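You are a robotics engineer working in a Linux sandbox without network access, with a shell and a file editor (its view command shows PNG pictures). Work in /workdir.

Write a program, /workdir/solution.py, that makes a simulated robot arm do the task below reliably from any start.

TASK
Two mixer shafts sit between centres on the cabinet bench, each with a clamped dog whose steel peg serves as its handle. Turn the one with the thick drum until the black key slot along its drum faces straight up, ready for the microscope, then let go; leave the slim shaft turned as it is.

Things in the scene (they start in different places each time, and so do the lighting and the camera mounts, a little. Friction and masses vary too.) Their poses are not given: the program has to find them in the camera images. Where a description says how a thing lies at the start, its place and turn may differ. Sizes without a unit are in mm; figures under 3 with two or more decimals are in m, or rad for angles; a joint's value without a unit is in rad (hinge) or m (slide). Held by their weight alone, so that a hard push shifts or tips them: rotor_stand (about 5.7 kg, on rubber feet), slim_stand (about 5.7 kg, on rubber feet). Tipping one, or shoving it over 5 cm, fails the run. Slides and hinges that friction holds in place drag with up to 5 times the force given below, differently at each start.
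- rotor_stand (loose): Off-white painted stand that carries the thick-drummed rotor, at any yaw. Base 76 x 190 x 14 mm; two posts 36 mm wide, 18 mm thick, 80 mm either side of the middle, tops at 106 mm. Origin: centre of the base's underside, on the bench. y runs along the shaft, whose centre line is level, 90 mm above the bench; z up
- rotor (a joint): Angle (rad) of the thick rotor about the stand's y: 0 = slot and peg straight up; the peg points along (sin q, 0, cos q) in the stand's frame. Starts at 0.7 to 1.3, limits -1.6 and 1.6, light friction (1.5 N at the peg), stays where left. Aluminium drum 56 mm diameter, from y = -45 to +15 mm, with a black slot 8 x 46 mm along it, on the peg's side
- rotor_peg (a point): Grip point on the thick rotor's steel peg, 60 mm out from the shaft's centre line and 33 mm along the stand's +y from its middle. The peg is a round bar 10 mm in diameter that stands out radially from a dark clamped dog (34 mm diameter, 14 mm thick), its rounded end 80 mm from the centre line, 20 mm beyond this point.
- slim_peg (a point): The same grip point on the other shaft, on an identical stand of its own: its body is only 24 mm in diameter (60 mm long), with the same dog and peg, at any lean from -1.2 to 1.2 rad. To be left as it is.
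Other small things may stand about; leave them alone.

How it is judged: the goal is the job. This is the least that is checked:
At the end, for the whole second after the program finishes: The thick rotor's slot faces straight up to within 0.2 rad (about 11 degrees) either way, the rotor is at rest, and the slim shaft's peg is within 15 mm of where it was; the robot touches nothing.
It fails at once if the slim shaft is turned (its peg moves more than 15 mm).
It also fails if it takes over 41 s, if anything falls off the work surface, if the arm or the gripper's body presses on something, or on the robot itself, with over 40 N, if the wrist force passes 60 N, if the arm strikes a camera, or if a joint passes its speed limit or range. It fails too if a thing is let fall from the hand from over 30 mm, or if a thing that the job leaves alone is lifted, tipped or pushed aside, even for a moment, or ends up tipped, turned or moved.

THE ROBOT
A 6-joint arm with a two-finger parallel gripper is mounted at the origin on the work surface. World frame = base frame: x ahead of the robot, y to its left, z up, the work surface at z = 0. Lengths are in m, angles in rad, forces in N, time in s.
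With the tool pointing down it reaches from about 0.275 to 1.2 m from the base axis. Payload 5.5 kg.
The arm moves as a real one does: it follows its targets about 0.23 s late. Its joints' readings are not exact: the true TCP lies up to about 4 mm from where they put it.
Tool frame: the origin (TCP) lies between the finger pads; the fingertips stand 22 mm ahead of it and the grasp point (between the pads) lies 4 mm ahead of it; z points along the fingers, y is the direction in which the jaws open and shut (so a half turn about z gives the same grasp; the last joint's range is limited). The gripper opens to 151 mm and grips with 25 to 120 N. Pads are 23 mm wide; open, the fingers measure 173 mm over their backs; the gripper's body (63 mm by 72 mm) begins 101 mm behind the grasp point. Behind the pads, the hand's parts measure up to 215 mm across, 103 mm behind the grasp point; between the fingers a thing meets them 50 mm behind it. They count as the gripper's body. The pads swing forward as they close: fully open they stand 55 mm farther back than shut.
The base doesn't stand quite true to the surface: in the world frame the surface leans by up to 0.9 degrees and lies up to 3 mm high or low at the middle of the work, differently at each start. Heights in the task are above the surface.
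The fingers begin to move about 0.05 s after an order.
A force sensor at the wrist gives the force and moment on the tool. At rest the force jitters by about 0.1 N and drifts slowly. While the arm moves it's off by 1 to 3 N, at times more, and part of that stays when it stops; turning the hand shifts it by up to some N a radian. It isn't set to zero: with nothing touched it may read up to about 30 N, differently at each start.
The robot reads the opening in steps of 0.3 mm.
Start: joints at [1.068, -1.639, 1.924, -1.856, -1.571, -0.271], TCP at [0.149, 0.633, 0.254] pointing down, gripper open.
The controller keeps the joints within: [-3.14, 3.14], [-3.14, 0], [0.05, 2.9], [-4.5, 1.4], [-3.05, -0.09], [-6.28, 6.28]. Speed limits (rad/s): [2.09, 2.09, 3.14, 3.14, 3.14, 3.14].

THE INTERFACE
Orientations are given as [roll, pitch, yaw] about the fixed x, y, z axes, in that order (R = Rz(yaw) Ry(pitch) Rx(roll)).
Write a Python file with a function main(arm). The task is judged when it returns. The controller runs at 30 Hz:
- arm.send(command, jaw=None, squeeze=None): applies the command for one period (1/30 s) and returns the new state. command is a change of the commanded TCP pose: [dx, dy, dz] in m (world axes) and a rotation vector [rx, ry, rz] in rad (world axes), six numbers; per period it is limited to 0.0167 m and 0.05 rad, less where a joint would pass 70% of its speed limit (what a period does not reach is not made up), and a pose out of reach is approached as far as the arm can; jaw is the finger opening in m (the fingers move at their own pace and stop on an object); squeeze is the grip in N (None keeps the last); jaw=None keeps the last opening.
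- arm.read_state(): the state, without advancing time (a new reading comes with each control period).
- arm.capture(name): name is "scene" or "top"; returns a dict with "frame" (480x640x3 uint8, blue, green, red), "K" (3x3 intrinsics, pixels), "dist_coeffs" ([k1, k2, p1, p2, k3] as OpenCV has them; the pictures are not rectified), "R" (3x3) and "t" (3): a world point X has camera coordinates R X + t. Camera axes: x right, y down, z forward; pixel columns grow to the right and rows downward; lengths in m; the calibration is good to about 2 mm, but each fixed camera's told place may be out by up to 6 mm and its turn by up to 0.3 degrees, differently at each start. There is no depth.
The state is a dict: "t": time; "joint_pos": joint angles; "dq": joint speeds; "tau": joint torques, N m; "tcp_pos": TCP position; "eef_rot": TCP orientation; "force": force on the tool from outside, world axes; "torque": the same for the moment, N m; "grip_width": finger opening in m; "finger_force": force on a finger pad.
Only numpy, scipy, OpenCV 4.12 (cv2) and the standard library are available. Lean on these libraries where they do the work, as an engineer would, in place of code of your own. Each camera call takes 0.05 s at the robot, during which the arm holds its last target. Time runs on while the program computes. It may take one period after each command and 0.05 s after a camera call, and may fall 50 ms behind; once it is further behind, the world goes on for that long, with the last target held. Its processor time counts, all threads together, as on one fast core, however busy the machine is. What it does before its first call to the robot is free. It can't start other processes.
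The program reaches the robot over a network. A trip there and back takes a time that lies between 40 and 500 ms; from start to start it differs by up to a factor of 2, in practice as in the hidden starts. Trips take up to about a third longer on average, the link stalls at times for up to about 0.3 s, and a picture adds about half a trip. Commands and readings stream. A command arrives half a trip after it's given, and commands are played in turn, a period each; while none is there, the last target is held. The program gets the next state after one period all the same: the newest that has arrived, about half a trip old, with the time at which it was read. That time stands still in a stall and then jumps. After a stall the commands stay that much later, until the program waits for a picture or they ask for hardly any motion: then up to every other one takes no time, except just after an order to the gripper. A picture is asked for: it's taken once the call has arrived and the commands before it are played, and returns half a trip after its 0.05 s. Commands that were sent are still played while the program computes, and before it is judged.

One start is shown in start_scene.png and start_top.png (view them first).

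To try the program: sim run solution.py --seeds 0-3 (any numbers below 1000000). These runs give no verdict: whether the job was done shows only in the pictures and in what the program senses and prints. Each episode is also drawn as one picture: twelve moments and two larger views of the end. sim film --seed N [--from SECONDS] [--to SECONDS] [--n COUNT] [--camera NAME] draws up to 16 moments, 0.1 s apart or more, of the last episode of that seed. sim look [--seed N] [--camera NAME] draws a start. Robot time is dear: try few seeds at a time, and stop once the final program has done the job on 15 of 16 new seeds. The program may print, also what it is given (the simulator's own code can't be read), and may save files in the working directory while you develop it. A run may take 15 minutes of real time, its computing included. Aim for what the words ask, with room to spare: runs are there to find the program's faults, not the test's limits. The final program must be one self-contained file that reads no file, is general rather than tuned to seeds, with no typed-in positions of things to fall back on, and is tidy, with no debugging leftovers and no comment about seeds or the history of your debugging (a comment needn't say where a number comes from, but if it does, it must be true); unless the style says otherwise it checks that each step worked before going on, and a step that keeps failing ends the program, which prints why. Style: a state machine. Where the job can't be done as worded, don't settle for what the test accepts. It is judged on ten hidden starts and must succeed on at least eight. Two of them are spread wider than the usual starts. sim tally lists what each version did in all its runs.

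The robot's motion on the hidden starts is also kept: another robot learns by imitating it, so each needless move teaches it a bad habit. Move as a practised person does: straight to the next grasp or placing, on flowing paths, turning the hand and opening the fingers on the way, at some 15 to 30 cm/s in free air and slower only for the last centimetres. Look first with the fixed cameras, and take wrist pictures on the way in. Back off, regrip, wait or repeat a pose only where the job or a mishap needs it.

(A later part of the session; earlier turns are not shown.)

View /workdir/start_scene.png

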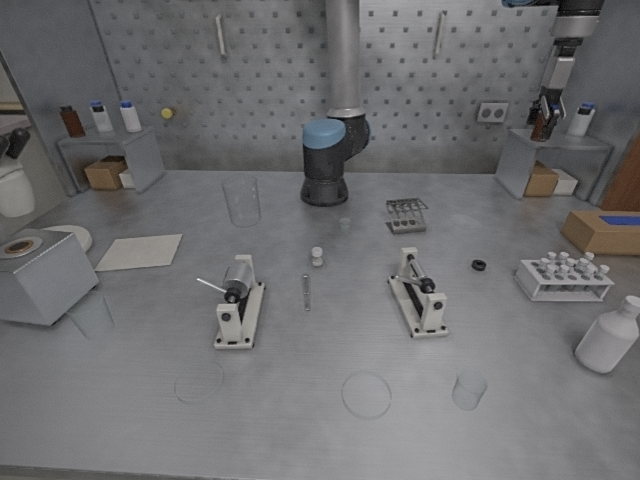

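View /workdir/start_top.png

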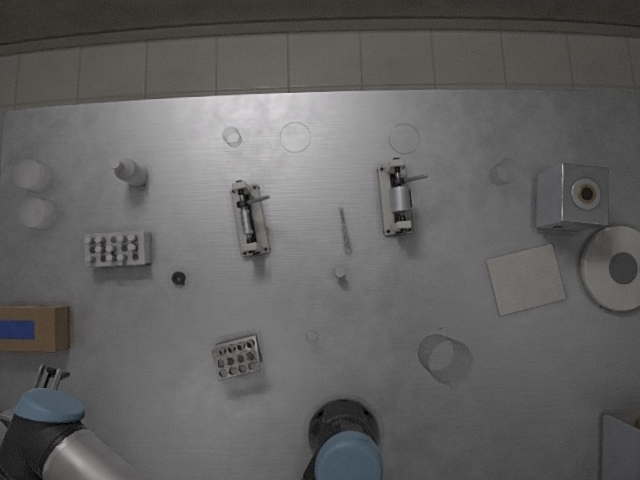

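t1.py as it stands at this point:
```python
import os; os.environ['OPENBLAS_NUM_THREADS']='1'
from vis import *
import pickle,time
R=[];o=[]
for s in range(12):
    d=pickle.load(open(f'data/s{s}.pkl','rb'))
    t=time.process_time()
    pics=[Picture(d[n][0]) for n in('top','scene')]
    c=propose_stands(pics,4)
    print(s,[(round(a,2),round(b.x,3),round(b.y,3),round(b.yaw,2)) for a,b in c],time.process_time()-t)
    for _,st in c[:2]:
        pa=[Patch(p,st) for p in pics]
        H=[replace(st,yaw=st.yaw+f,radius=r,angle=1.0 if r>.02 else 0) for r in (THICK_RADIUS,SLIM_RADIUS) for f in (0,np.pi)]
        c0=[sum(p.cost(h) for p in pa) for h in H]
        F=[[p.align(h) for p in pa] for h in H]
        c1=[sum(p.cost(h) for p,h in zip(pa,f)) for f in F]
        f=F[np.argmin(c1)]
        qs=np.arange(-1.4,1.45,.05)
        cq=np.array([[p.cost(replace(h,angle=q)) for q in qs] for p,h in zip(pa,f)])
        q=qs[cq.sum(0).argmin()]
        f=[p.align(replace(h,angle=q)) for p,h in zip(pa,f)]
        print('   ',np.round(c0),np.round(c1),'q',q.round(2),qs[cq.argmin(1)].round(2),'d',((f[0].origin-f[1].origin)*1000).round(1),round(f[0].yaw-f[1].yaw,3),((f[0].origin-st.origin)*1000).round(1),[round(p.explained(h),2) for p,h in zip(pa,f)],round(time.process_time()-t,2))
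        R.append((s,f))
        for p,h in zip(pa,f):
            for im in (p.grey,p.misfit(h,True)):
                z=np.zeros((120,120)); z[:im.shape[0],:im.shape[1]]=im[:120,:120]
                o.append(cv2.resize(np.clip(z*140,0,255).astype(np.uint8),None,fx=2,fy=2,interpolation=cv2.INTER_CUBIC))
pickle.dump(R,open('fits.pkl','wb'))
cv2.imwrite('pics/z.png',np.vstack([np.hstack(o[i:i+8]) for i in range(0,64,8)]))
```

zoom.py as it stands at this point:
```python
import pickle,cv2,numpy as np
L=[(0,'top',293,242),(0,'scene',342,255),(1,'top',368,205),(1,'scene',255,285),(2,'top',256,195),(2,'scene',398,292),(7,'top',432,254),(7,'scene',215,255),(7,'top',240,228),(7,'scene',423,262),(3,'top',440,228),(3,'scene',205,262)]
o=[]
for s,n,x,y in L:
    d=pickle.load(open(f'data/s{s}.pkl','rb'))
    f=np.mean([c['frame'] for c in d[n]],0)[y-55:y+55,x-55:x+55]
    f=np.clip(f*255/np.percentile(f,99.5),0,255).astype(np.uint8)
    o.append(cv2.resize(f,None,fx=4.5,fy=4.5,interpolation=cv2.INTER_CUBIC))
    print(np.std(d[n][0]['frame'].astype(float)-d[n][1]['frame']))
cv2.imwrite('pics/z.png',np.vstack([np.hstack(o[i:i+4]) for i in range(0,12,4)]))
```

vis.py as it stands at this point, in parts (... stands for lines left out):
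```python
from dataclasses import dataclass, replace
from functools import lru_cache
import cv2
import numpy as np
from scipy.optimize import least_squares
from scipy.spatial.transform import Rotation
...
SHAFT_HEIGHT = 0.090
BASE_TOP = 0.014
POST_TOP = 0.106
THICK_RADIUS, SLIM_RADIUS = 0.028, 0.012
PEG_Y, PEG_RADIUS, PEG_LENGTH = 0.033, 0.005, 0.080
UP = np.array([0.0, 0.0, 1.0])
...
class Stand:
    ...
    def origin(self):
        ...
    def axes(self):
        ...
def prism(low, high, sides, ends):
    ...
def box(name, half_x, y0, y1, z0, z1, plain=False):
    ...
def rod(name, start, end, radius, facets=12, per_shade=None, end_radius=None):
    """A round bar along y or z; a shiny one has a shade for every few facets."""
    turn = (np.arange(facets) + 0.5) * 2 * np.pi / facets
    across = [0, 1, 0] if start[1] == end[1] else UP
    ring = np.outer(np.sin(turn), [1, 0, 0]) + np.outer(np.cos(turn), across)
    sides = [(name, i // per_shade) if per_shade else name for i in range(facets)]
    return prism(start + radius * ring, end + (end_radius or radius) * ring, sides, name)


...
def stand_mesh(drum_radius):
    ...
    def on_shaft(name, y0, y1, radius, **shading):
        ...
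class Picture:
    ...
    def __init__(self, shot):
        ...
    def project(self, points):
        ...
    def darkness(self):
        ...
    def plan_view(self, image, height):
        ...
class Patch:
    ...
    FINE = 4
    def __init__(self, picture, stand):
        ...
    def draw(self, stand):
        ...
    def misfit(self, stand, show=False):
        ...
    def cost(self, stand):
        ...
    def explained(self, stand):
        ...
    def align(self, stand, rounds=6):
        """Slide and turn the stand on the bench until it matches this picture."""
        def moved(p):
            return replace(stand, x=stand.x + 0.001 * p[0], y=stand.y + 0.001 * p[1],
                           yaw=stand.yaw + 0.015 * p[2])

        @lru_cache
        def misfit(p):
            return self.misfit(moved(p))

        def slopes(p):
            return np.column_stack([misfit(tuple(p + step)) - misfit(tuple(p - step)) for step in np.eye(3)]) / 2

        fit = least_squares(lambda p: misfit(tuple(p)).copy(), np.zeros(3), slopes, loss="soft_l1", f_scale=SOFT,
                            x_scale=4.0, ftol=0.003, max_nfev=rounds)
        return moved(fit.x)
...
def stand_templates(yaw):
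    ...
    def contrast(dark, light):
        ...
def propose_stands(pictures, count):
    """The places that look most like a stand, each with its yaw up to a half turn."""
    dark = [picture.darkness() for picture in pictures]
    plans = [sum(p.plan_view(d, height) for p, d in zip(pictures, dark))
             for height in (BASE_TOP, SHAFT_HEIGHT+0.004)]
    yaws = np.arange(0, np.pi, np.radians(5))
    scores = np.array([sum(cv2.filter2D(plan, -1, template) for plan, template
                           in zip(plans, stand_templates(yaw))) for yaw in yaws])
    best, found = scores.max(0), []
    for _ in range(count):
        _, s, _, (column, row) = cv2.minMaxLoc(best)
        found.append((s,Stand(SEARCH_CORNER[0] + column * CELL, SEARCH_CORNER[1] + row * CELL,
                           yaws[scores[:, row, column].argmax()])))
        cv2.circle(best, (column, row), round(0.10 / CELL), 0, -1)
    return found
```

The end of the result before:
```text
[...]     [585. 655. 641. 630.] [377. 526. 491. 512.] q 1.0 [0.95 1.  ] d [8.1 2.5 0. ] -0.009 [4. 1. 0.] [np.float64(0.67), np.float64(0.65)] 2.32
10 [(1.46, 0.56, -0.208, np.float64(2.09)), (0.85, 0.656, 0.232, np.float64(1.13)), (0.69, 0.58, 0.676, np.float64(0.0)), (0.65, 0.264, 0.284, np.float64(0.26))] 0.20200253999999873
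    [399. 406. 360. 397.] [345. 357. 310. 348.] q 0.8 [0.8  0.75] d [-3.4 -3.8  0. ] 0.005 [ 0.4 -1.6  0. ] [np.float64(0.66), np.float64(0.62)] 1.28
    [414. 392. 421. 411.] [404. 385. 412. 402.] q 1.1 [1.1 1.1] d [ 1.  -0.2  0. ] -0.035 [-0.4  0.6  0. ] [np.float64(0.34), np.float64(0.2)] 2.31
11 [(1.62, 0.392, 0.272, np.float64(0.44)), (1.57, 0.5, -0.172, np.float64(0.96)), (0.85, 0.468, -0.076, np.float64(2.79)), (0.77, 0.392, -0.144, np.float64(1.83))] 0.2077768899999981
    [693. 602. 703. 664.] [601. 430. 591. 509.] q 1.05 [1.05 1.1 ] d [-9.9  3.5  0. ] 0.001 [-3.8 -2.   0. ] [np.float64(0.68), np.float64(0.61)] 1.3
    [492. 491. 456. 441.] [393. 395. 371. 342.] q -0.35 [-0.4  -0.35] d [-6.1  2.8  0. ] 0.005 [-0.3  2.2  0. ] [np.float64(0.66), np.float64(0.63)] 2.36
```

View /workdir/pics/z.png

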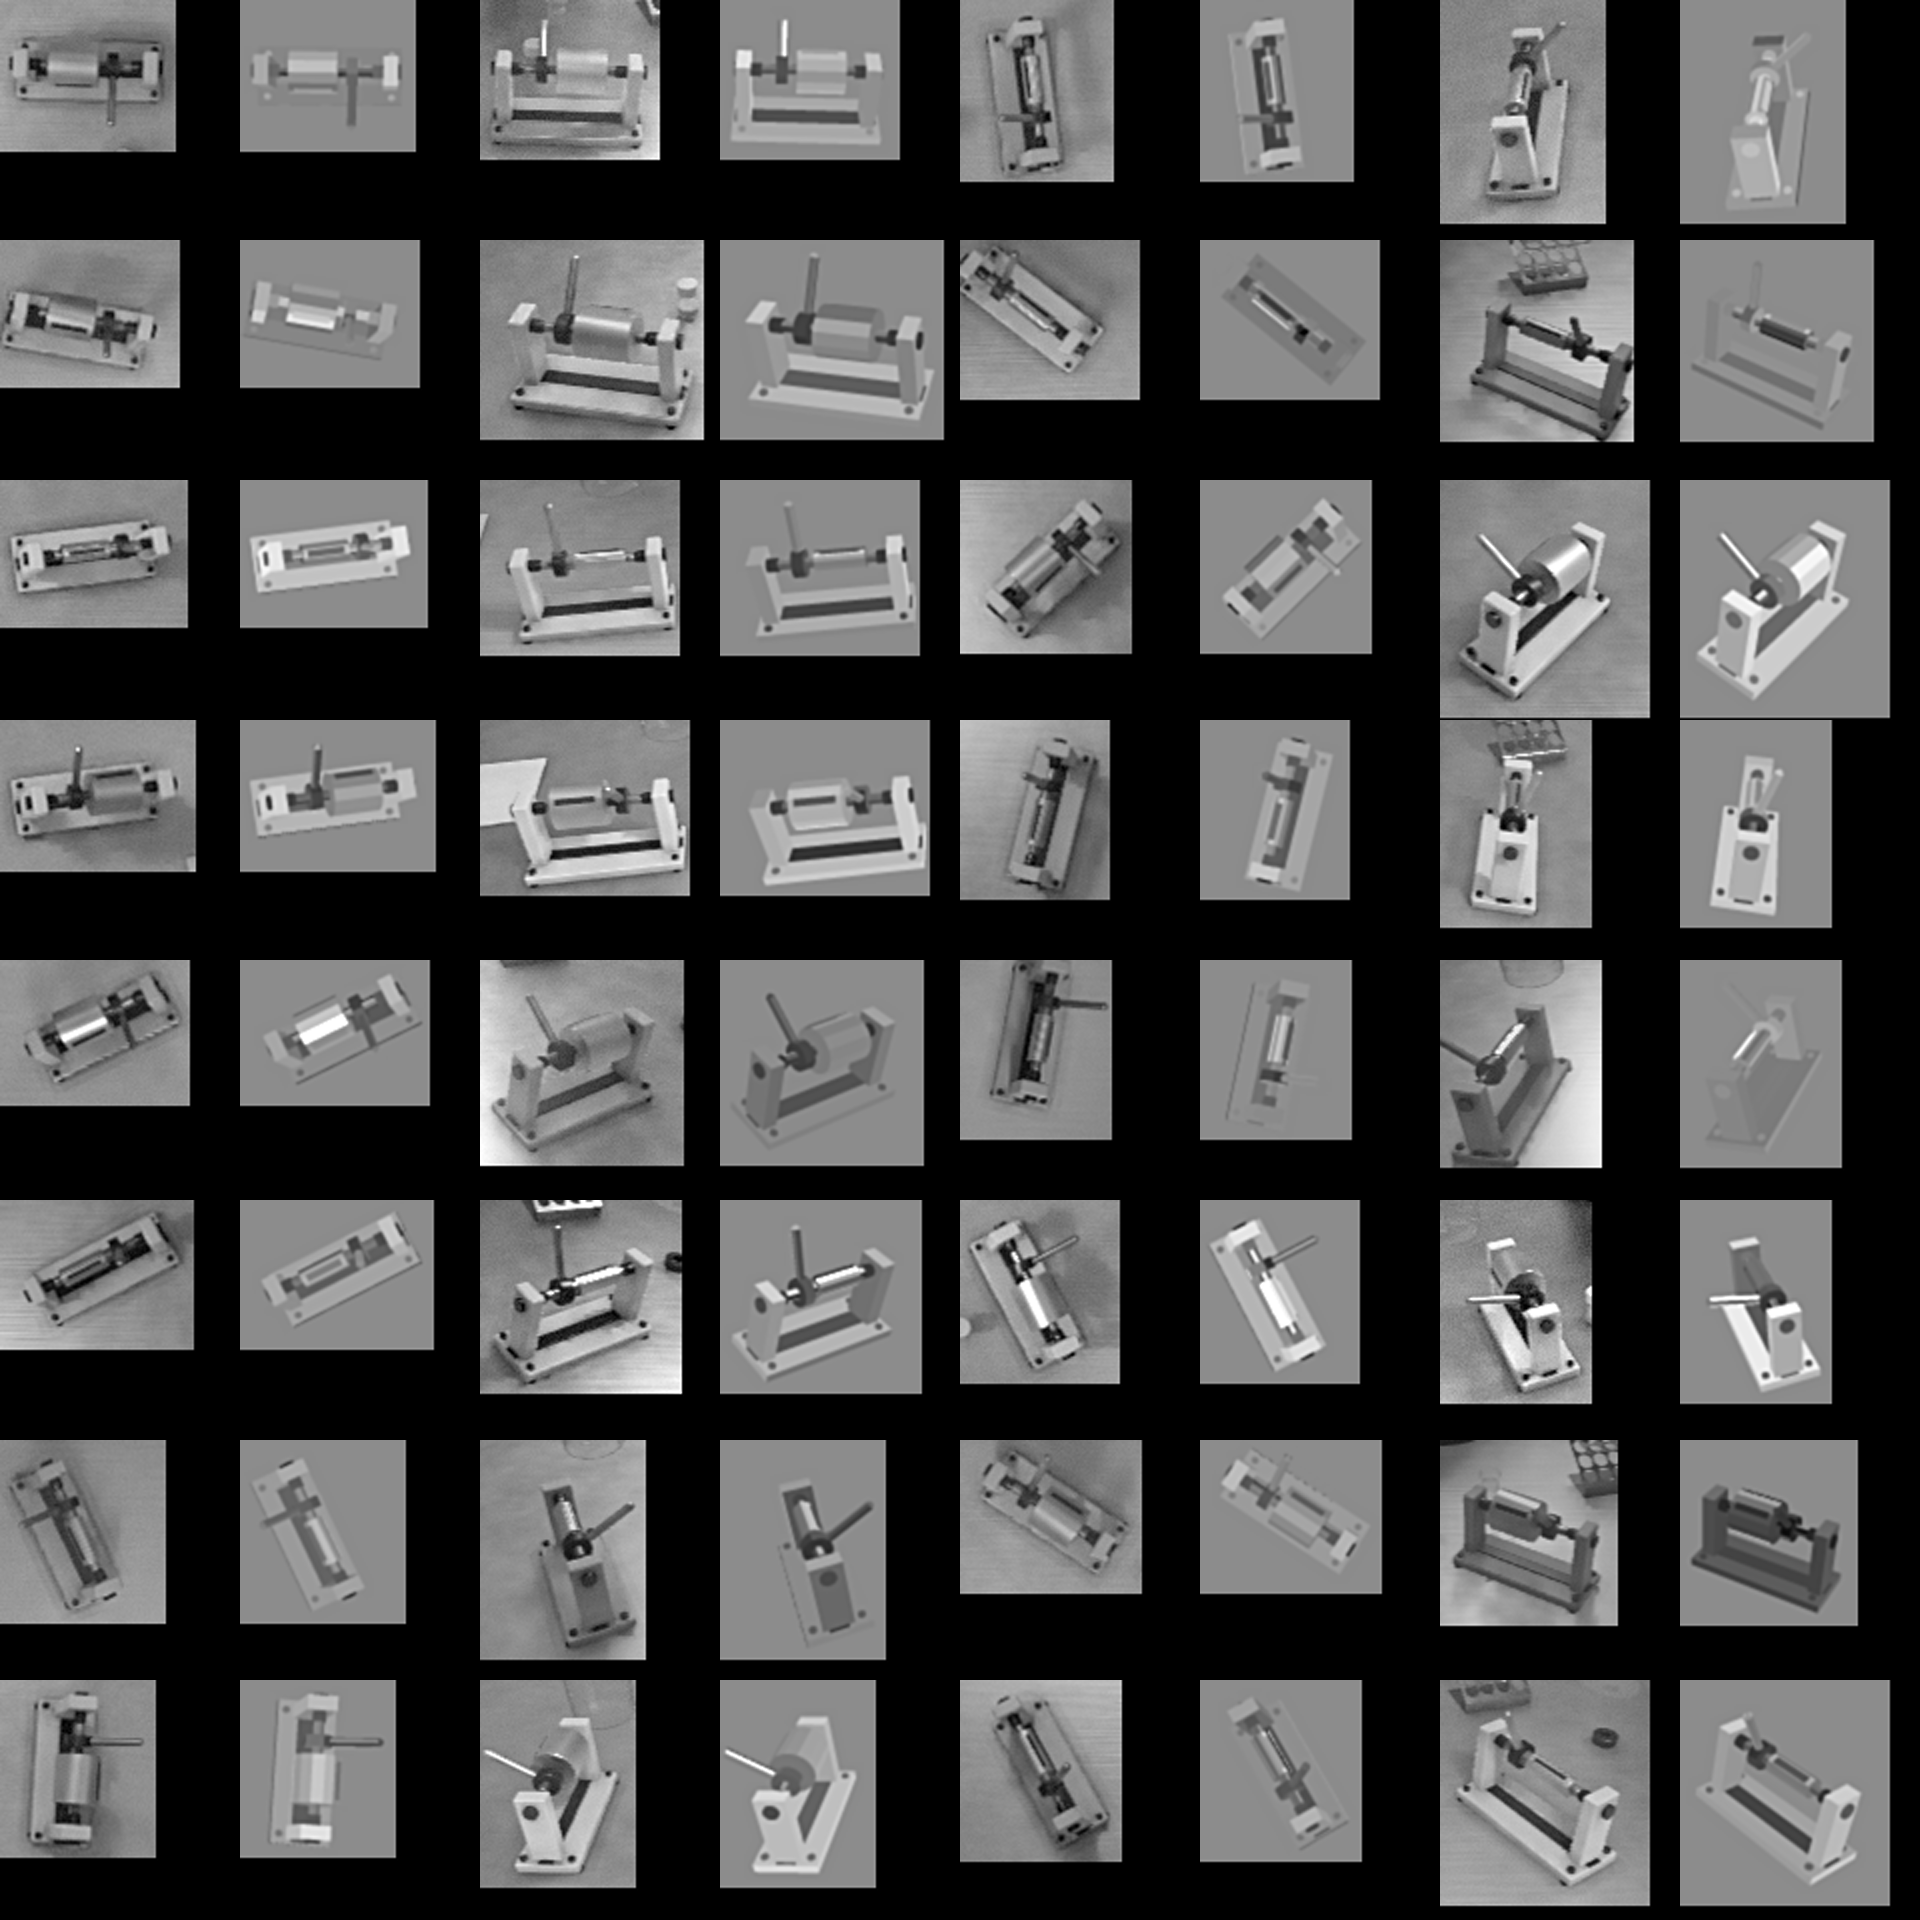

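```bash
cd /workdir; sed -i 's/box("base", 38, -95, 95, P\[.z0.\], 14)/box("base", 38, -95, 95, P["z0"], P["z1"])/; s/rod("foot", (x, y, 0), (x, y, P\[.z0.\]), 7)/rod("foot", (x, y, P["fz"]), (x, y, P["z0"]), P["fr"])/; s/tip=80)/tip=80,z1=14,fz=-1,fr=8)/' vis.py
cat > t2.py <<'E'
import os; os.environ['OPENBLAS_NUM_THREADS']='1'
from vis import *
import pickle
G=[]
for s,f in pickle.load(open('fits.pkl','rb')):
    d=pickle.load(open(f'data/s{s}.pkl','rb'))
    for n,h in zip(('top','scene'),f):
        p=Patch(Picture(d[n][0]),h)
        if p.explained(h)>.5: G.append([p,h])
def tot():
    stand_mesh.cache_clear(); return sum(p.cost(h) for p,h in G)
for it in range(5):
    for g in G:
        g[1]=g[0].align(g[1]); g[1]=min((replace(g[1],angle=g[1].angle+d) for d in(0,-.02,.02)),key=g[0].cost)
    b=tot()
    for k in P:
        st=(.1 if k in('s1','a','s2') else 1)*(1 if it<2 else .5)
        for sg in(1,-1):
            while 1:
                P[k]+=sg*st; c=tot()
                if c<b-.5: b=c
                else: P[k]-=sg*st;break
    tot();print(b,{k:round(v,2) for k,v in P.items()},np.mean([p.explained(h) for p,h in G]))
o=[]
for p,h in G[::4][:8]:
    for im in (p.grey,p.misfit(h,True)):
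        z=np.zeros((120,120)); z[:im.shape[0],:im.shape[1]]=im[:120,:120]
        o.append(cv2.resize(np.clip(z*140,0,255).astype(np.uint8),None,fx=4,fy=4,interpolation=cv2.INTER_CUBIC))
cv2.imwrite('pics/z.png',np.vstack([np.hstack(o[i:i+4]) for i in range(0,16,4)]))
E
python3 t2.py
```

View /workdir/pics/z.png

```text
4863.456510492229 {'sx': 8, 'sy': 93, 'sz': 17, 'bx': 29, 'by': 86, 'br': 4.5, 'bz': 19, 'cr': 7, 'cy': 56, 'kr': 9, 'ky': 93, 'shr': 6, 'z0': 4, 's1': 0.8, 'a': 0.4, 's2': 1.6, 'slz': 0.5, 'tip': 80, 'z1': 12, 'fz': -3, 'fr': 12} 0.7355311722415072
4624.665363701651 {'sx': 8, 'sy': 93, 'sz': 16, 'bx': 29, 'by': 86, 'br': 4.5, 'bz': 18, 'cr': 7, 'cy': 56, 'kr': 9, 'ky': 93, 'shr': 6, 'z0': 4, 's1': 0.8, 'a': 0.4, 's2': 1.6, 'slz': 0.5, 'tip': 80, 'z1': 12, 'fz': 0, 'fr': 12} 0.7533584537571864
4588.4394722231045 {'sx': 8.0, 'sy': 93.0, 'sz': 16.0, 'bx': 29.0, 'by': 86.0, 'br': 4.5, 'bz': 18.0, 'cr': 7.0, 'cy': 56.5, 'kr': 9.0, 'ky': 93.5, 'shr': 5.5, 'z0': 4.0, 's1': 0.75, 'a': 0.4, 's2': 1.6, 'slz': 0.0, 'tip': 80.0, 'z1': 12.0, 'fz': 0.0, 'fr': 12.0} 0.7554127670732521
4577.589646923718 {'sx': 8.0, 'sy': 93.0, 'sz': 16.0, 'bx': 29.0, 'by': 86.0, 'br': 4.5, 'bz': 18.0, 'cr': 7.0, 'cy': 56.5, 'kr': 9.0, 'ky': 93.5, 'shr': 5.5, 'z0': 3.5, 's1': 0.75, 'a': 0.4, 's2': 1.6, 'slz': 0.0, 'tip': 80.0, 'z1': 11.5, 'fz': 0.0, 'fr': 12.0} 0.7554978064938235
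4561.404737888254 {'sx': 8.0, 'sy': 93.0, 'sz': 16.0, 'bx': 29.0, 'by': 86.0, 'br': 4.5, 'bz': 18.0, 'cr': 7.0, 'cy': 56.5, 'kr': 9.0, 'ky': 93.5, 'shr': 5.5, 'z0': 3.5, 's1': 0.75, 'a': 0.4, 's2': 1.6, 'slz': 0.0, 'tip': 80.0, 'z1': 11.5, 'fz': 0.0, 'fr': 12.0} 0.7571520076524373
```

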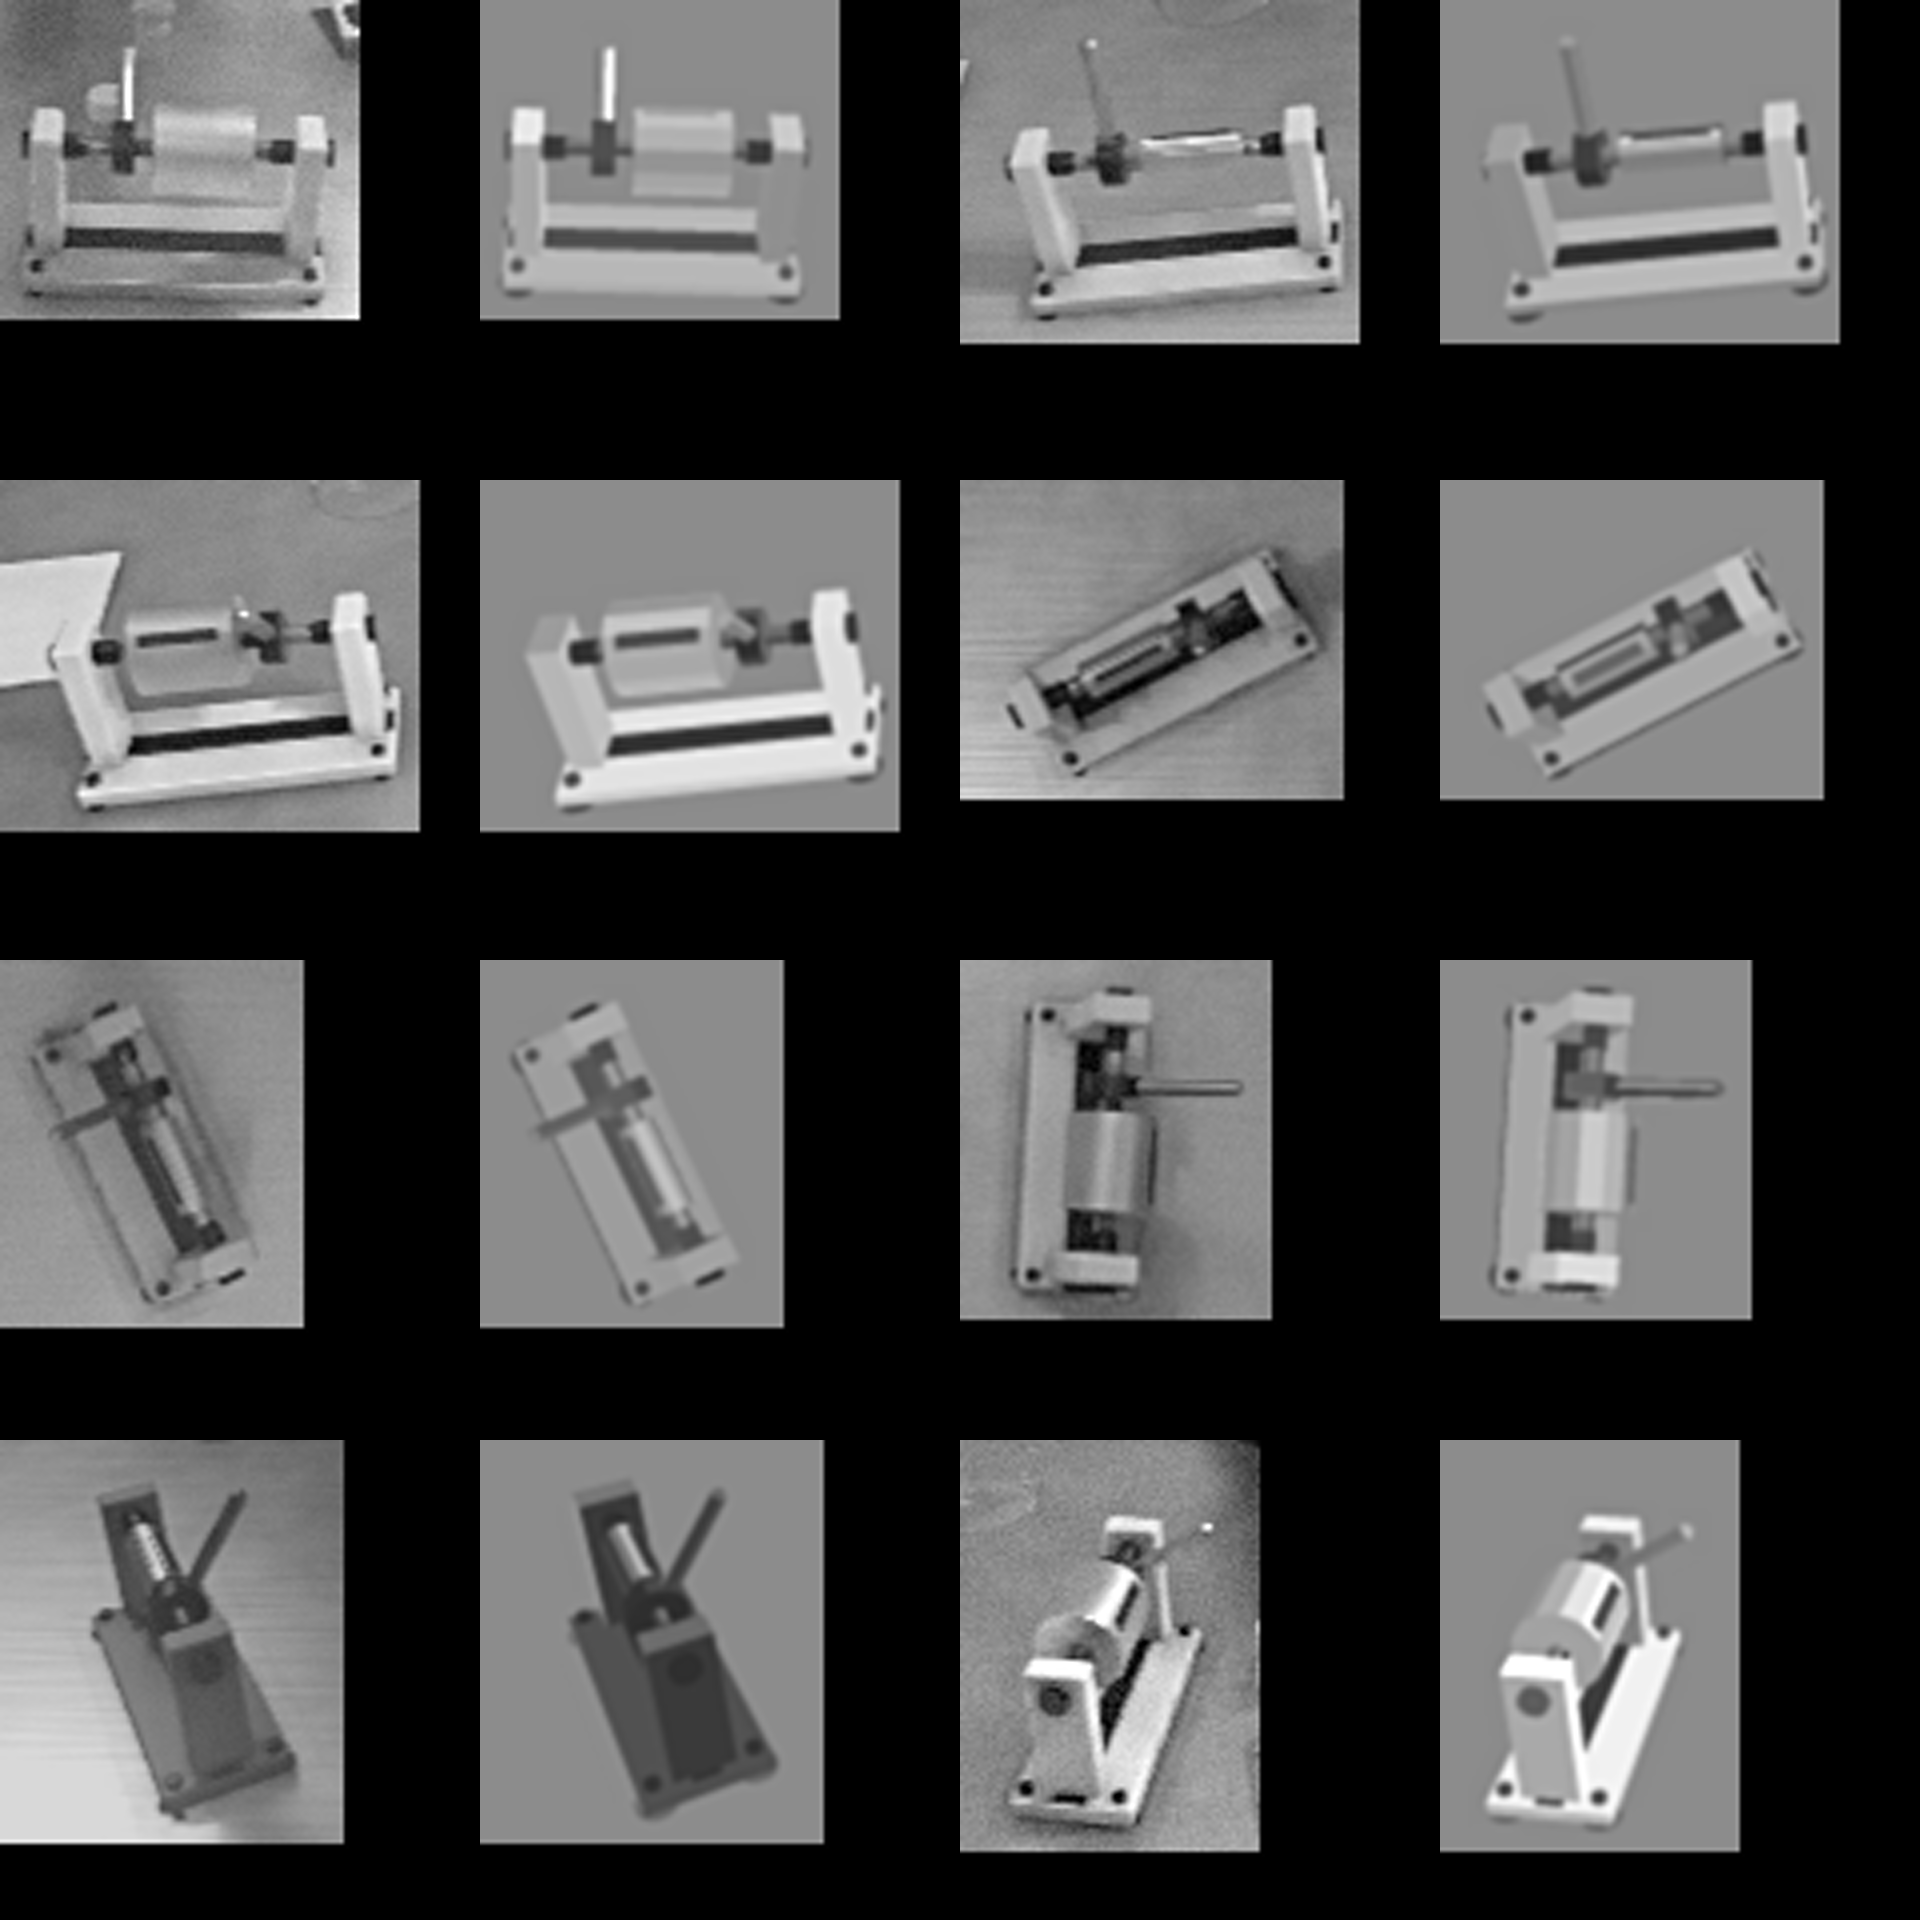

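```bash
cd /workdir; cat > part1.py <<'E'
"""Turn the thick-drummed mixer shaft by its peg until its key slot faces up.

A model of the stand is fitted to the pictures of both fixed cameras. The hand,
pointing down, pinches the peg with its jaws along the shaft and carries it round
like a crank handle, giving way to the wrist force so that the stand is not strained.
"""
from dataclasses import dataclass, replace
from enum import Enum, auto
from functools import lru_cache

import cv2
import numpy as np
from scipy.interpolate import BSpline
from scipy.ndimage import gaussian_filter1d
from scipy.optimize import least_squares
from scipy.spatial.transform import Rotation

cv2.setNumThreads(1)

UP = np.array([0.0, 0.0, 1.0])

# ------------------------------------------------------------- model of a stand

BASE_TOP = 0.014
SHAFT_HEIGHT = 0.090
PEG_Y = 0.033
PEG_DIAMETER = 0.010
THICK, SLIM = 0.028, 0.012      # drum radii
# Usual grey of each part, as a share of the bench's.
GREYS = dict(foot=0.5, base=1.15, strip=0.35, bolt=0.35, post=1.2, centre=0.35, cap=0.4,
             shaft=0.9, drum=1.15, dog=0.45, slot=0.9, peg=0.95, tip=1.0)


@dataclass(frozen=True)
class Stand:
    """Place and yaw of a stand, with the drum radius and the angle of its rotor."""
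    x: float
    y: float
    yaw: float
    z: float = 0.0
    radius: float = THICK
    angle: float = 0.0

    @property
    def origin(self):
        return np.array([self.x, self.y, self.z])

    @property
    def axes(self):
        return Rotation.from_rotvec(self.yaw * UP).as_matrix()

    @property
    def hub(self):
        """Where the peg's line meets the shaft's."""
        return self.origin + self.axes @ [0.0, PEG_Y, SHAFT_HEIGHT]

    def along_peg(self, angle):
        return self.axes @ [np.sin(angle), 0.0, np.cos(angle)]

    def moved(self, dx, dy, turn=0.0):
        return replace(self, x=self.x + dx, y=self.y + dy, yaw=self.yaw + turn)

    def variants(self, radius):
        """Both ways round, with this drum at the middle of its range of starting angles."""
        angle = 1.0 if radius == THICK else 0.0
        return [replace(self, yaw=self.yaw + turn, radius=radius, angle=angle)
                for turn in (0.0, np.pi)]


def prism(low, high, side_shades, end_shade):
    """Faces (corners, outward normal, shade) of the solid between two rings of points."""
    middle = (low.mean(0) + high.mean(0)) / 2
    quads = np.stack([low, np.roll(low, -1, 0), np.roll(high, -1, 0), high], 1)
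    sides = list(zip(quads, quads.mean(1) - middle, side_shades))
    return sides + [(ring, ring.mean(0) - middle, end_shade) for ring in (low, high)]


def box(name, half_x, y0, y1, z0, z1, plain=False):
    """A block whose top and sides each have a shade of their own, unless it is plain."""
    ring = np.array([[-half_x, y0, 0], [half_x, y0, 0], [half_x, y1, 0], [-half_x, y1, 0]])
    sides = [(name, y0) if plain else (name, y0, i) for i in range(4)]
    return prism(ring + z0 * UP, ring + z1 * UP, sides, (name, y0))


def rod(name, start, end, radius, facets=12, per_shade=None, end_radius=None):
    """A round bar along y or z; a shiny one has a shade for every few facets."""
    turn = (np.arange(facets) + 0.5) * 2 * np.pi / facets
    across = [0, 1, 0] if start[1] == end[1] else UP
    ring = np.outer(np.sin(turn), [1, 0, 0]) + np.outer(np.cos(turn), across)
    sides = [(name, i // per_shade) if per_shade else (name,) for i in range(facets)]
    return prism(start + radius * ring, end + (end_radius or radius) * ring, sides, (name,))


def stand_parts(drum):
    """The base's parts from the bottom up, the parts along the shaft, and those that turn; mm."""
    h = 1000 * SHAFT_HEIGHT

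    def on_shaft(name, y0, y1, radius, **shading):
        return rod(name, (0, y0, h), (0, y1, h), radius, **shading)

    corners = [(i, j) for i in (-1, 1) for j in (-1, 1)]
    base = [rod("foot", (32 * i, 89 * j, 0), (32 * i, 89 * j, 3), 7) for i, j in corners]
    base += [box("base", 38, -95, 95, 3, 14), box("strip", 8.5, -93, 93, 14, 15, plain=True)]
    base += [rod("bolt", (29 * i, 86 * j, 14), (29 * i, 86 * j, 18), 4.5, 8) for i, j in corners]
    shaft = [on_shaft("shaft", y0, y1, 5.5, per_shade=2)
             for y0, y1 in ((-56.5, -45), (15, 26), (40, 56.5))]
    shaft += [on_shaft("drum", -45, 15, drum, facets=24, per_shade=2),
              on_shaft("dog", 26, 40, 17, facets=16, per_shade=4)]
    for side in (-1, 1):
        shaft += [box("post", 18, 71 * side, 89 * side, 14, 106),
                  on_shaft("centre", 56.5 * side, 71 * side, 7),
                  on_shaft("cap", 89 * side, 93.5 * side, 9)]
    turning = [box("slot", 4, -38, 8, h + drum - 0.5, h + drum + 0.2, plain=True),
               rod("peg", (0, 33, h + 17), (0, 33, h + 76.5), 5, per_shade=2),
               rod("tip", (0, 33, h + 76.5), (0, 33, h + 80), 5, end_radius=2)]
    return base, shaft, turning


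class Mesh:
    """The faces of a stand as arrays, in m. Shade 0 is kept for the bench."""

    def __init__(self, radius):
        base, shaft, turning = stand_parts(1000 * radius)
        parts = base + shaft + turning
        part, outlines, normals, shades = zip(*[(i, *face) for i, faces in enumerate(parts)
                                                for face in faces])
        part, palette = np.array(part), list(dict.fromkeys(shades))
        middles = np.array([np.vstack([face[0] for face in faces]).mean(0) for faces in parts])
        self.points, self.normals = np.vstack(outlines) / 1000, np.array(normals)
        self.sizes = np.array([len(outline) for outline in outlines])
        self.first = np.cumsum(self.sizes) - self.sizes
        self.shade = [1 + palette.index(shade) for shade in shades]
        self.greys = np.float32([1.0] + [GREYS[shade[0]] for shade in palette])
        self.part_y = middles[part, 1].round(2) / 1000
        self.on_base, self.turns = part < len(base), part >= len(base + shaft)
        self.on_peg = np.array([shade[0] in ("peg", "tip") for shade in shades])

    def visible_faces(self, angle, eye):
        """The points with the rotor at this angle, and the faces seen from eye, farthest first."""
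        turn = Rotation.from_rotvec([0.0, angle, 0.0]).as_matrix()
        shaft = SHAFT_HEIGHT * UP
        points = np.where(np.repeat(self.turns, self.sizes)[:, None],
                          (self.points - shaft) @ turn.T + shaft, self.points)
        normals = np.where(self.turns[:, None], self.normals @ turn.T, self.normals)
        depth = np.where(self.on_base, np.inf, abs(self.part_y - eye[1]))
        if (eye - shaft) @ turn[:, 2] < 0:
            depth[self.on_peg] += 1e-4      # the peg points away, so the dog covers its root
        facing = np.sum(normals * (eye - points[self.first]), 1) > 0
        order = np.argsort(-depth, kind="stable")
        return points, order[facing[order]]


MESHES = {radius: Mesh(radius) for radius in (THICK, SLIM)}

# ----------------------------------------------------------------------- vision

CELL = 0.004                    # grid of the coarse search, which covers the bench ahead
SEARCH_CORNER, SEARCH_CELLS = (0.12, -0.68), (210, 340)
FINE = 4                        # oversampling of the model's drawings
OUTLIER = 0.08                  # grey errors beyond this share count less
MIN_EXPLAINED = 0.45            # share of the detail that a true stand's model explains
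MIN_DRUM_LEAD = 0.04            # share by which the thick drum must fit better than the slim
CAMERA_SPREAD, BENCH_SPREAD = 0.0035, 0.0022
MAX_DISAGREEMENT = 0.03         # between the two cameras' places for one stand


def detail(image):
    """The image without its slow changes of brightness."""
    return image - cv2.blur(image, (9, 9))


def soften(image):
    """Blur and sharpen a drawing about as the cameras do."""
    image = cv2.GaussianBlur(image, (3, 3), 0.75)
    return cv2.addWeighted(image, 1.4, cv2.GaussianBlur(image, (7, 7), 1.6), -0.4, 0)


class Picture:
    """An undistorted grey picture from a fixed camera, with its calibration."""

    def __init__(self, shot):
        self.K, self.R, self.t = (np.array(shot[key]) for key in "KRt")
        self.eye = -self.R.T @ self.t
        grey = cv2.cvtColor(shot["frame"].astype(np.float32), cv2.COLOR_BGR2GRAY)
        maps = cv2.initUndistortRectifyMap(self.K, np.array(shot["dist_coeffs"]), None, self.K,
                                           grey.shape[::-1], cv2.CV_32FC1)
        self.grey = cv2.remap(grey, *maps, cv2.INTER_CUBIC, borderMode=cv2.BORDER_REPLICATE).clip(1)

    def project(self, points):
        rays = (points @ self.R.T + self.t) @ self.K.T
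        return rays[..., :2] / rays[..., 2:]

    def point_at(self, pixel, height):
        ray = self.R.T @ np.linalg.solve(self.K, [*pixel, 1.0])
        return self.eye + ray * (height - self.eye[2]) / ray[2]

    def crop(self, corner, size):
        """A rectangle of the picture, scaled so that its median grey is 1."""
        grey = cv2.getRectSubPix(self.grey, size.tolist(), (corner + (size - 1) / 2).tolist())
        return grey / np.median(grey)

    def darkness_plans(self, heights):
        """How much darker each spot is than its surroundings, laid on level search grids."""
        smooth = cv2.GaussianBlur(self.grey, (0, 0), 0.7)
        darkness = 1 - smooth / cv2.morphologyEx(smooth, cv2.MORPH_CLOSE, np.ones((15, 15)))
        plans = []
        for height in heights:
            corner = self.R @ [*SEARCH_CORNER, height] + self.t
            homography = self.K @ np.column_stack([CELL * self.R[:, :2], corner])
            plans.append(cv2.warpPerspective(darkness, homography, SEARCH_CELLS,
                                             flags=cv2.INTER_LINEAR | cv2.WARP_INVERSE_MAP))
        return np.array(plans)


class Patch:
    """The pixels around one stand in one picture, against which the model is scored."""
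    HULL = np.array([(x * i, 0.105 * j, z) for i in (-1, 1) for j in (-1, 1)
                     for x, z in ((0.048, -0.005), (0.035, 0.118))]
                    + [(0.093 * np.sin(a), PEG_Y + dy, SHAFT_HEIGHT + 0.093 * np.cos(a))
                       for a in np.linspace(-1.5, 1.5, 9) for dy in (-0.015, 0.015)])

    def __init__(self, picture, stand):
        self.picture = picture
        outline = picture.project(stand.origin + self.HULL @ stand.axes.T).astype(np.int32)
        self.corner, self.size = np.reshape(cv2.boundingRect(outline), (2, 2))
        mask = np.zeros(self.size[::-1], np.uint8)
        self.used = cv2.fillConvexPoly(mask, cv2.convexHull(outline) - self.corner, 1) > 0
        self.seen = detail(picture.crop(self.corner, self.size))
        rows, columns = np.indices(FINE * self.size[::-1]) // FINE
        self.pixel = rows * self.size[0] + columns

    def ignore(self, points):
        """Leave out the pixels that the hull of these world points covers."""
        outline = (self.picture.project(points) - self.corner).round().astype(np.int32)
        self.used = cv2.fillConvexPoly(self.used.astype(np.uint8), cv2.convexHull(outline), 0) > 0

    def draw(self, stand):
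        """Oversampled drawing of the stand in shade numbers."""
        mesh, axes = MESHES[stand.radius], stand.axes
        points, faces = mesh.visible_faces(stand.angle, (self.picture.eye - stand.origin) @ axes)
        pixels = self.picture.project(stand.origin + points @ axes.T) - self.corner
        sixteenths = np.round(16 * ((pixels + 0.5) * FINE - 0.5)).astype(np.int32)
        canvas = np.zeros(self.pixel.shape, np.uint8)
        for i in faces:
            outline = sixteenths[mesh.first[i]:mesh.first[i] + mesh.sizes[i]]
            cv2.fillConvexPoly(canvas, outline, mesh.shade[i], shift=4)
        return canvas

    def search(self, stand, reach=20):
        """Best correlation of the stand's usual look within reach pixels, and the stand there."""
        drawing = MESHES[stand.radius].greys[self.draw(stand)]
        drawing = soften(cv2.resize(drawing, self.size.tolist(), interpolation=cv2.INTER_AREA))
        around = self.picture.crop(self.corner - reach, self.size + 2 * reach)
        scores = cv2.matchTemplate(detail(np.log(around + 0.2)), detail(np.log(drawing + 0.2)),
                                   cv2.TM_CCOEFF_NORMED)
        _, score, _, place = cv2.minMaxLoc(scores)
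        middle = stand.origin + SHAFT_HEIGHT / 2 * UP
        found = self.picture.point_at(self.picture.project(middle) + place - reach, middle[2])
        return score, stand.moved(*(found - middle)[:2])

    def misfit(self, stand):
        """What the drawing leaves unexplained once each shade has its best-fitting grey."""
        canvas = self.draw(stand)
        drawn = canvas > 0
        layer = np.cumsum(np.bincount(canvas[drawn]) > 0) - 1
        layers, area = layer[-1] + 1, self.used.size
        cover = np.bincount(layer[canvas[drawn]] * area + self.pixel[drawn], minlength=layers * area)
        cover = cover.astype(np.float32).reshape(-1, self.size[0]) / FINE ** 2
        basis = detail(soften(cover)).reshape(layers, area)[:, self.used.ravel()]
        seen = self.seen[self.used]
        greys = np.linalg.solve(basis @ basis.T + 0.05 * np.eye(layers), basis @ seen)
        return (seen - greys.astype(np.float32) @ basis).astype(float)

    def cost(self, stand):
        return np.sum(np.hypot(self.misfit(stand), OUTLIER) - OUTLIER)

    def explained(self, stand):
        return 1 - np.sum(self.misfit(stand) ** 2) / np.sum(self.seen[self.used] ** 2)

    def align(self, stand):
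        """Slide and turn the stand on the bench until it matches this picture."""
        step = np.array([0.001, 0.001, 0.015])

        def misfit(steps):
            return self.misfit(stand.moved(*(steps * step)))

        def slopes(steps):
            return np.column_stack([misfit(steps + e) - misfit(steps - e) for e in np.eye(3)]) / 2

        fit = least_squares(misfit, np.zeros(3), slopes, loss="soft_l1", f_scale=OUTLIER,
                            x_scale=3.0, ftol=0.005, max_nfev=5)
        return stand.moved(*(fit.x * step))


class Sighting:
    """One stand, placed separately in each picture since the calibrations differ a little."""

    def __init__(self, pictures, stands):
        self.patches = [Patch(picture, stand) for picture, stand in zip(pictures, stands)]
        self.stands = list(stands)

    def cost(self, stands):
        return sum(patch.cost(stand) for patch, stand in zip(self.patches, stands))

    def explained(self):
        return np.mean([patch.explained(stand) for patch, stand in zip(self.patches, self.stands)])

    def align(self):
        self.stands = [patch.align(stand) for patch, stand in zip(self.patches, self.stands)]

    def assume_drum(self, radius):
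        """Give the stand this drum, at the end where it fits better, and return the cost."""
        ways = zip(*(stand.variants(radius) for stand in self.stands))
        cost, self.stands = min(((self.cost(way), list(way)) for way in ways), key=lambda c: c[0])
        return cost

    def fit_angle(self, low, high):
        """Set the rotor to the angle at which peg and slot fit best, and return that angle."""
        def turned(angle):
            return [replace(stand, angle=angle) for stand in self.stands]

        rough = min(np.arange(low, high, 0.05), key=lambda angle: self.cost(turned(angle)))
        angles = rough + np.linspace(-0.06, 0.06, 13)
        costs = gaussian_filter1d([self.cost(turned(angle)) for angle in angles], 1.0)
        self.stands = turned(angles[costs.argmin()])
        return self.stands[0].angle

    def fused(self):
        """The stand that agrees best with all lines of sight and with the bench's height."""
        lift = SHAFT_HEIGHT / 2 * UP
        rows, values = [UP / BENCH_SPREAD], [0.0]
        for patch, stand in zip(self.patches, self.stands):
            sight = stand.origin + lift - patch.picture.eye
            across = (np.eye(3) - np.outer(sight, sight) / (sight @ sight)) / CAMERA_SPREAD
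            rows.extend(across)
            values.extend(across @ stand.origin)
        x, y, z = np.linalg.lstsq(rows, values, rcond=None)[0]
        return replace(self.stands[0], x=x, y=y, z=z, yaw=np.mean([s.yaw for s in self.stands]))


def darkness_templates(yaw):
    """Where a stand is dark (+) and light (-), at the height of its base and of its shaft."""
    v, u = (np.indices((57, 57)) - 28) * CELL * 1000
    x, y = abs(u * np.cos(yaw) + v * np.sin(yaw)), abs(v * np.cos(yaw) - u * np.sin(yaw))
    from_bolt = np.hypot(x - 29, y - 86)

    def contrast(dark, light):
        return (dark / dark.sum() - light / light.sum()).astype(np.float32)

    strip = contrast((x < 9) & (y < 68), (x > 14) & (x < 34) & (y < 70))
    bolts = contrast(from_bolt < 5, (from_bolt > 7) & (from_bolt < 12))
    centres = contrast((x < 8) & (y > 56) & (y < 70), (x < 17) & (y > 74) & (y < 87))
    return strip + bolts, centres


TEMPLATES = {yaw: darkness_templates(yaw) for yaw in np.radians(np.arange(0, 180, 5))}


def likely_places(pictures, count):
    """The places that look most like a stand, each with its yaw up to a half turn."""
    plans = sum(picture.darkness_plans((BASE_TOP, SHAFT_HEIGHT + 0.004)) for picture in pictures)
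    scores = np.array([sum(cv2.filter2D(plan, -1, template) for plan, template in zip(plans, pair))
                       for pair in TEMPLATES.values()])
    best = scores.max(0)
    for _ in range(count):
        column, row = cv2.minMaxLoc(best)[3]
        yaw = list(TEMPLATES)[scores[:, row, column].argmax()]
        yield Stand(*SEARCH_CORNER, yaw).moved(column * CELL, row * CELL)
        cv2.circle(best, (column, row), round(0.12 / CELL), 0, -1)


def match_place(pictures, place):
    """The best correlation of a stand near this place, and that stand in each picture."""
    patches = [Patch(picture, place) for picture in pictures]

    def best(guesses):
        matches = [tuple(zip(*(patch.search(guess) for patch in patches))) for guess in guesses]
        scores, stands = max(matches, key=lambda match: sum(match[0]))
        return np.mean(scores), stands

    kind = best(place.variants(THICK) + place.variants(SLIM))[1][0]
    return best([replace(kind, x=place.x, y=place.y, yaw=kind.yaw + turn)
                 for turn in np.linspace(-0.12, 0.12, 5)])


def find_thick_stand(pictures):
    """The sighting of the stand with the thick drum, or None unless there clearly is one."""
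    matches = [match_place(pictures, place) for place in likely_places(pictures, 4)]
    sightings = []
    for _, stands in sorted(matches, key=lambda match: -match[0]):
        agreed = np.linalg.norm(stands[0].origin - stands[1].origin) < MAX_DISAGREEMENT
        new = all(np.linalg.norm(stands[0].origin - s.stands[0].origin) > 0.07 for s in sightings)
        if agreed and new:
            sightings.append(Sighting(pictures, stands))
    thick, best_lead = None, MIN_DRUM_LEAD
    for sighting in sightings[:2]:
        sighting.align()
        slim_cost = sighting.assume_drum(SLIM)
        lead = 1 - sighting.assume_drum(THICK) / slim_cost
        if lead > best_lead and sighting.explained() > MIN_EXPLAINED:
            thick, best_lead = sighting, lead
    if thick:
        thick.fit_angle(0.2, 1.6)
        thick.align()
    return thick
E
cat > t3.py <<'E'
import os; os.environ['OPENBLAS_NUM_THREADS']='1'
from part1 import *
import pickle,time
np.set_printoptions(precision=3,suppress=True,linewidth=200)
for s in range(12):
  d=pickle.load(open(f'data/s{s}.pkl','rb'))
  for k in (0,1):
    t=time.process_time()
    pics=[Picture(d[n][k]) for n in('top','scene')]
    g=find_thick_stand(pics); t=time.process_time()-t
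    f=g.fused()
    print(s,f.origin,'yaw %.3f q %.2f'%(f.yaw%(2*np.pi),f.angle),'d',1000*(g.stands[0].origin-g.stands[1].origin)[:2].round(4),'%.3f'%(g.stands[0].yaw-g.stands[1].yaw),'expl %.2f t %.2f'%(g.explained(),t),'q each',np.array([Sighting([p],[h]).fit_angle(.2,1.6) for p,h in zip(pics,g.stands)]))
    if k: 
      o=[]
      for pl in likely_places(pics,4):
        sc,st=match_place(pics,pl); g=Sighting(pics,st); g.align(); e=g.explained(); a=g.assume_drum(SLIM); o.append([sc,e,1-g.assume_drum(THICK)/a])
      print('      ',*np.array(o))
E
python3 t3.py
```

```text
0 [0.512 0.085 0.002] yaw 3.120 q 1.25 d [20.   2.5] -0.027 expl 0.72 t 0.95 q each [1.24 1.26]
0 [0.512 0.085 0.002] yaw 3.120 q 1.24 d [20.   2.5] -0.026 expl 0.72 t 0.93 q each [1.24 1.28]
       [0.665 0.698 0.116] [ 0.64   0.705 -0.228] [ 0.221  0.146 -0.006] [0.165 0.143 0.04 ]
1 [ 0.609 -0.103 -0.001] yaw 2.945 q 0.70 d [-11.1  10.4] 0.003 expl 0.73 t 1.07 q each [0.7  0.77]
1 [ 0.609 -0.103 -0.001] yaw 2.945 q 0.70 d [-11.3  10.5] 0.003 expl 0.73 t 1.06 q each [0.69 0.77]
       [0.657 0.677 0.066] [ 0.429  0.57  -0.153] [ 0.146  0.046 -0.   ] [ 0.198  0.157 -0.035]
2 [0.638 0.196 0.001] yaw 3.944 q 1.09 d [ 8.  -2.6] -0.011 expl 0.76 t 1.02 q each [1.11 1.09]
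2 [0.638 0.196 0.001] yaw 3.945 q 1.09 d [ 8.1 -2.7] -0.010 expl 0.76 t 0.99 q each [1.1  1.09]
       [ 0.721  0.759 -0.129] [0.633 0.735 0.238] [0.231 0.139 0.013] [0.142 0.119 0.001]
3 [ 0.535 -0.27  -0.001] yaw 0.156 q 0.77 d [-4.6 -6.7] -0.003 expl 0.79 t 0.95 q each [0.75 0.77]
3 [ 0.535 -0.27  -0.001] yaw 0.156 q 0.77 d [-4.7 -6.5] -0.003 expl 0.79 t 0.93 q each [0.75 0.78]
       [0.733 0.753 0.147] [ 0.639  0.648 -0.164] [0.222 0.201 0.006] [ 0.155  0.152 -0.043]
4 [0.58  0.269 0.001] yaw 3.615 q 0.99 d [10.7 -0.2] 0.006 expl 0.68 t 1.03 q each [0.95 1.02]
4 [0.58  0.269 0.001] yaw 3.613 q 0.96 d [10.4 -0.5] 0.001 expl 0.68 t 1.00 q each [0.95 1.02]
       [0.616 0.68  0.168] [ 0.539  0.628 -0.11 ] [0.158 0.18  0.006] [0.161 0.063 0.003]
Traceback (most recent call last):
  File "/workdir/t3.py", line 11, in <module>
    f=g.fused()
      ^^^^^^^
AttributeError: 'NoneType' object has no attribute 'fused'
```

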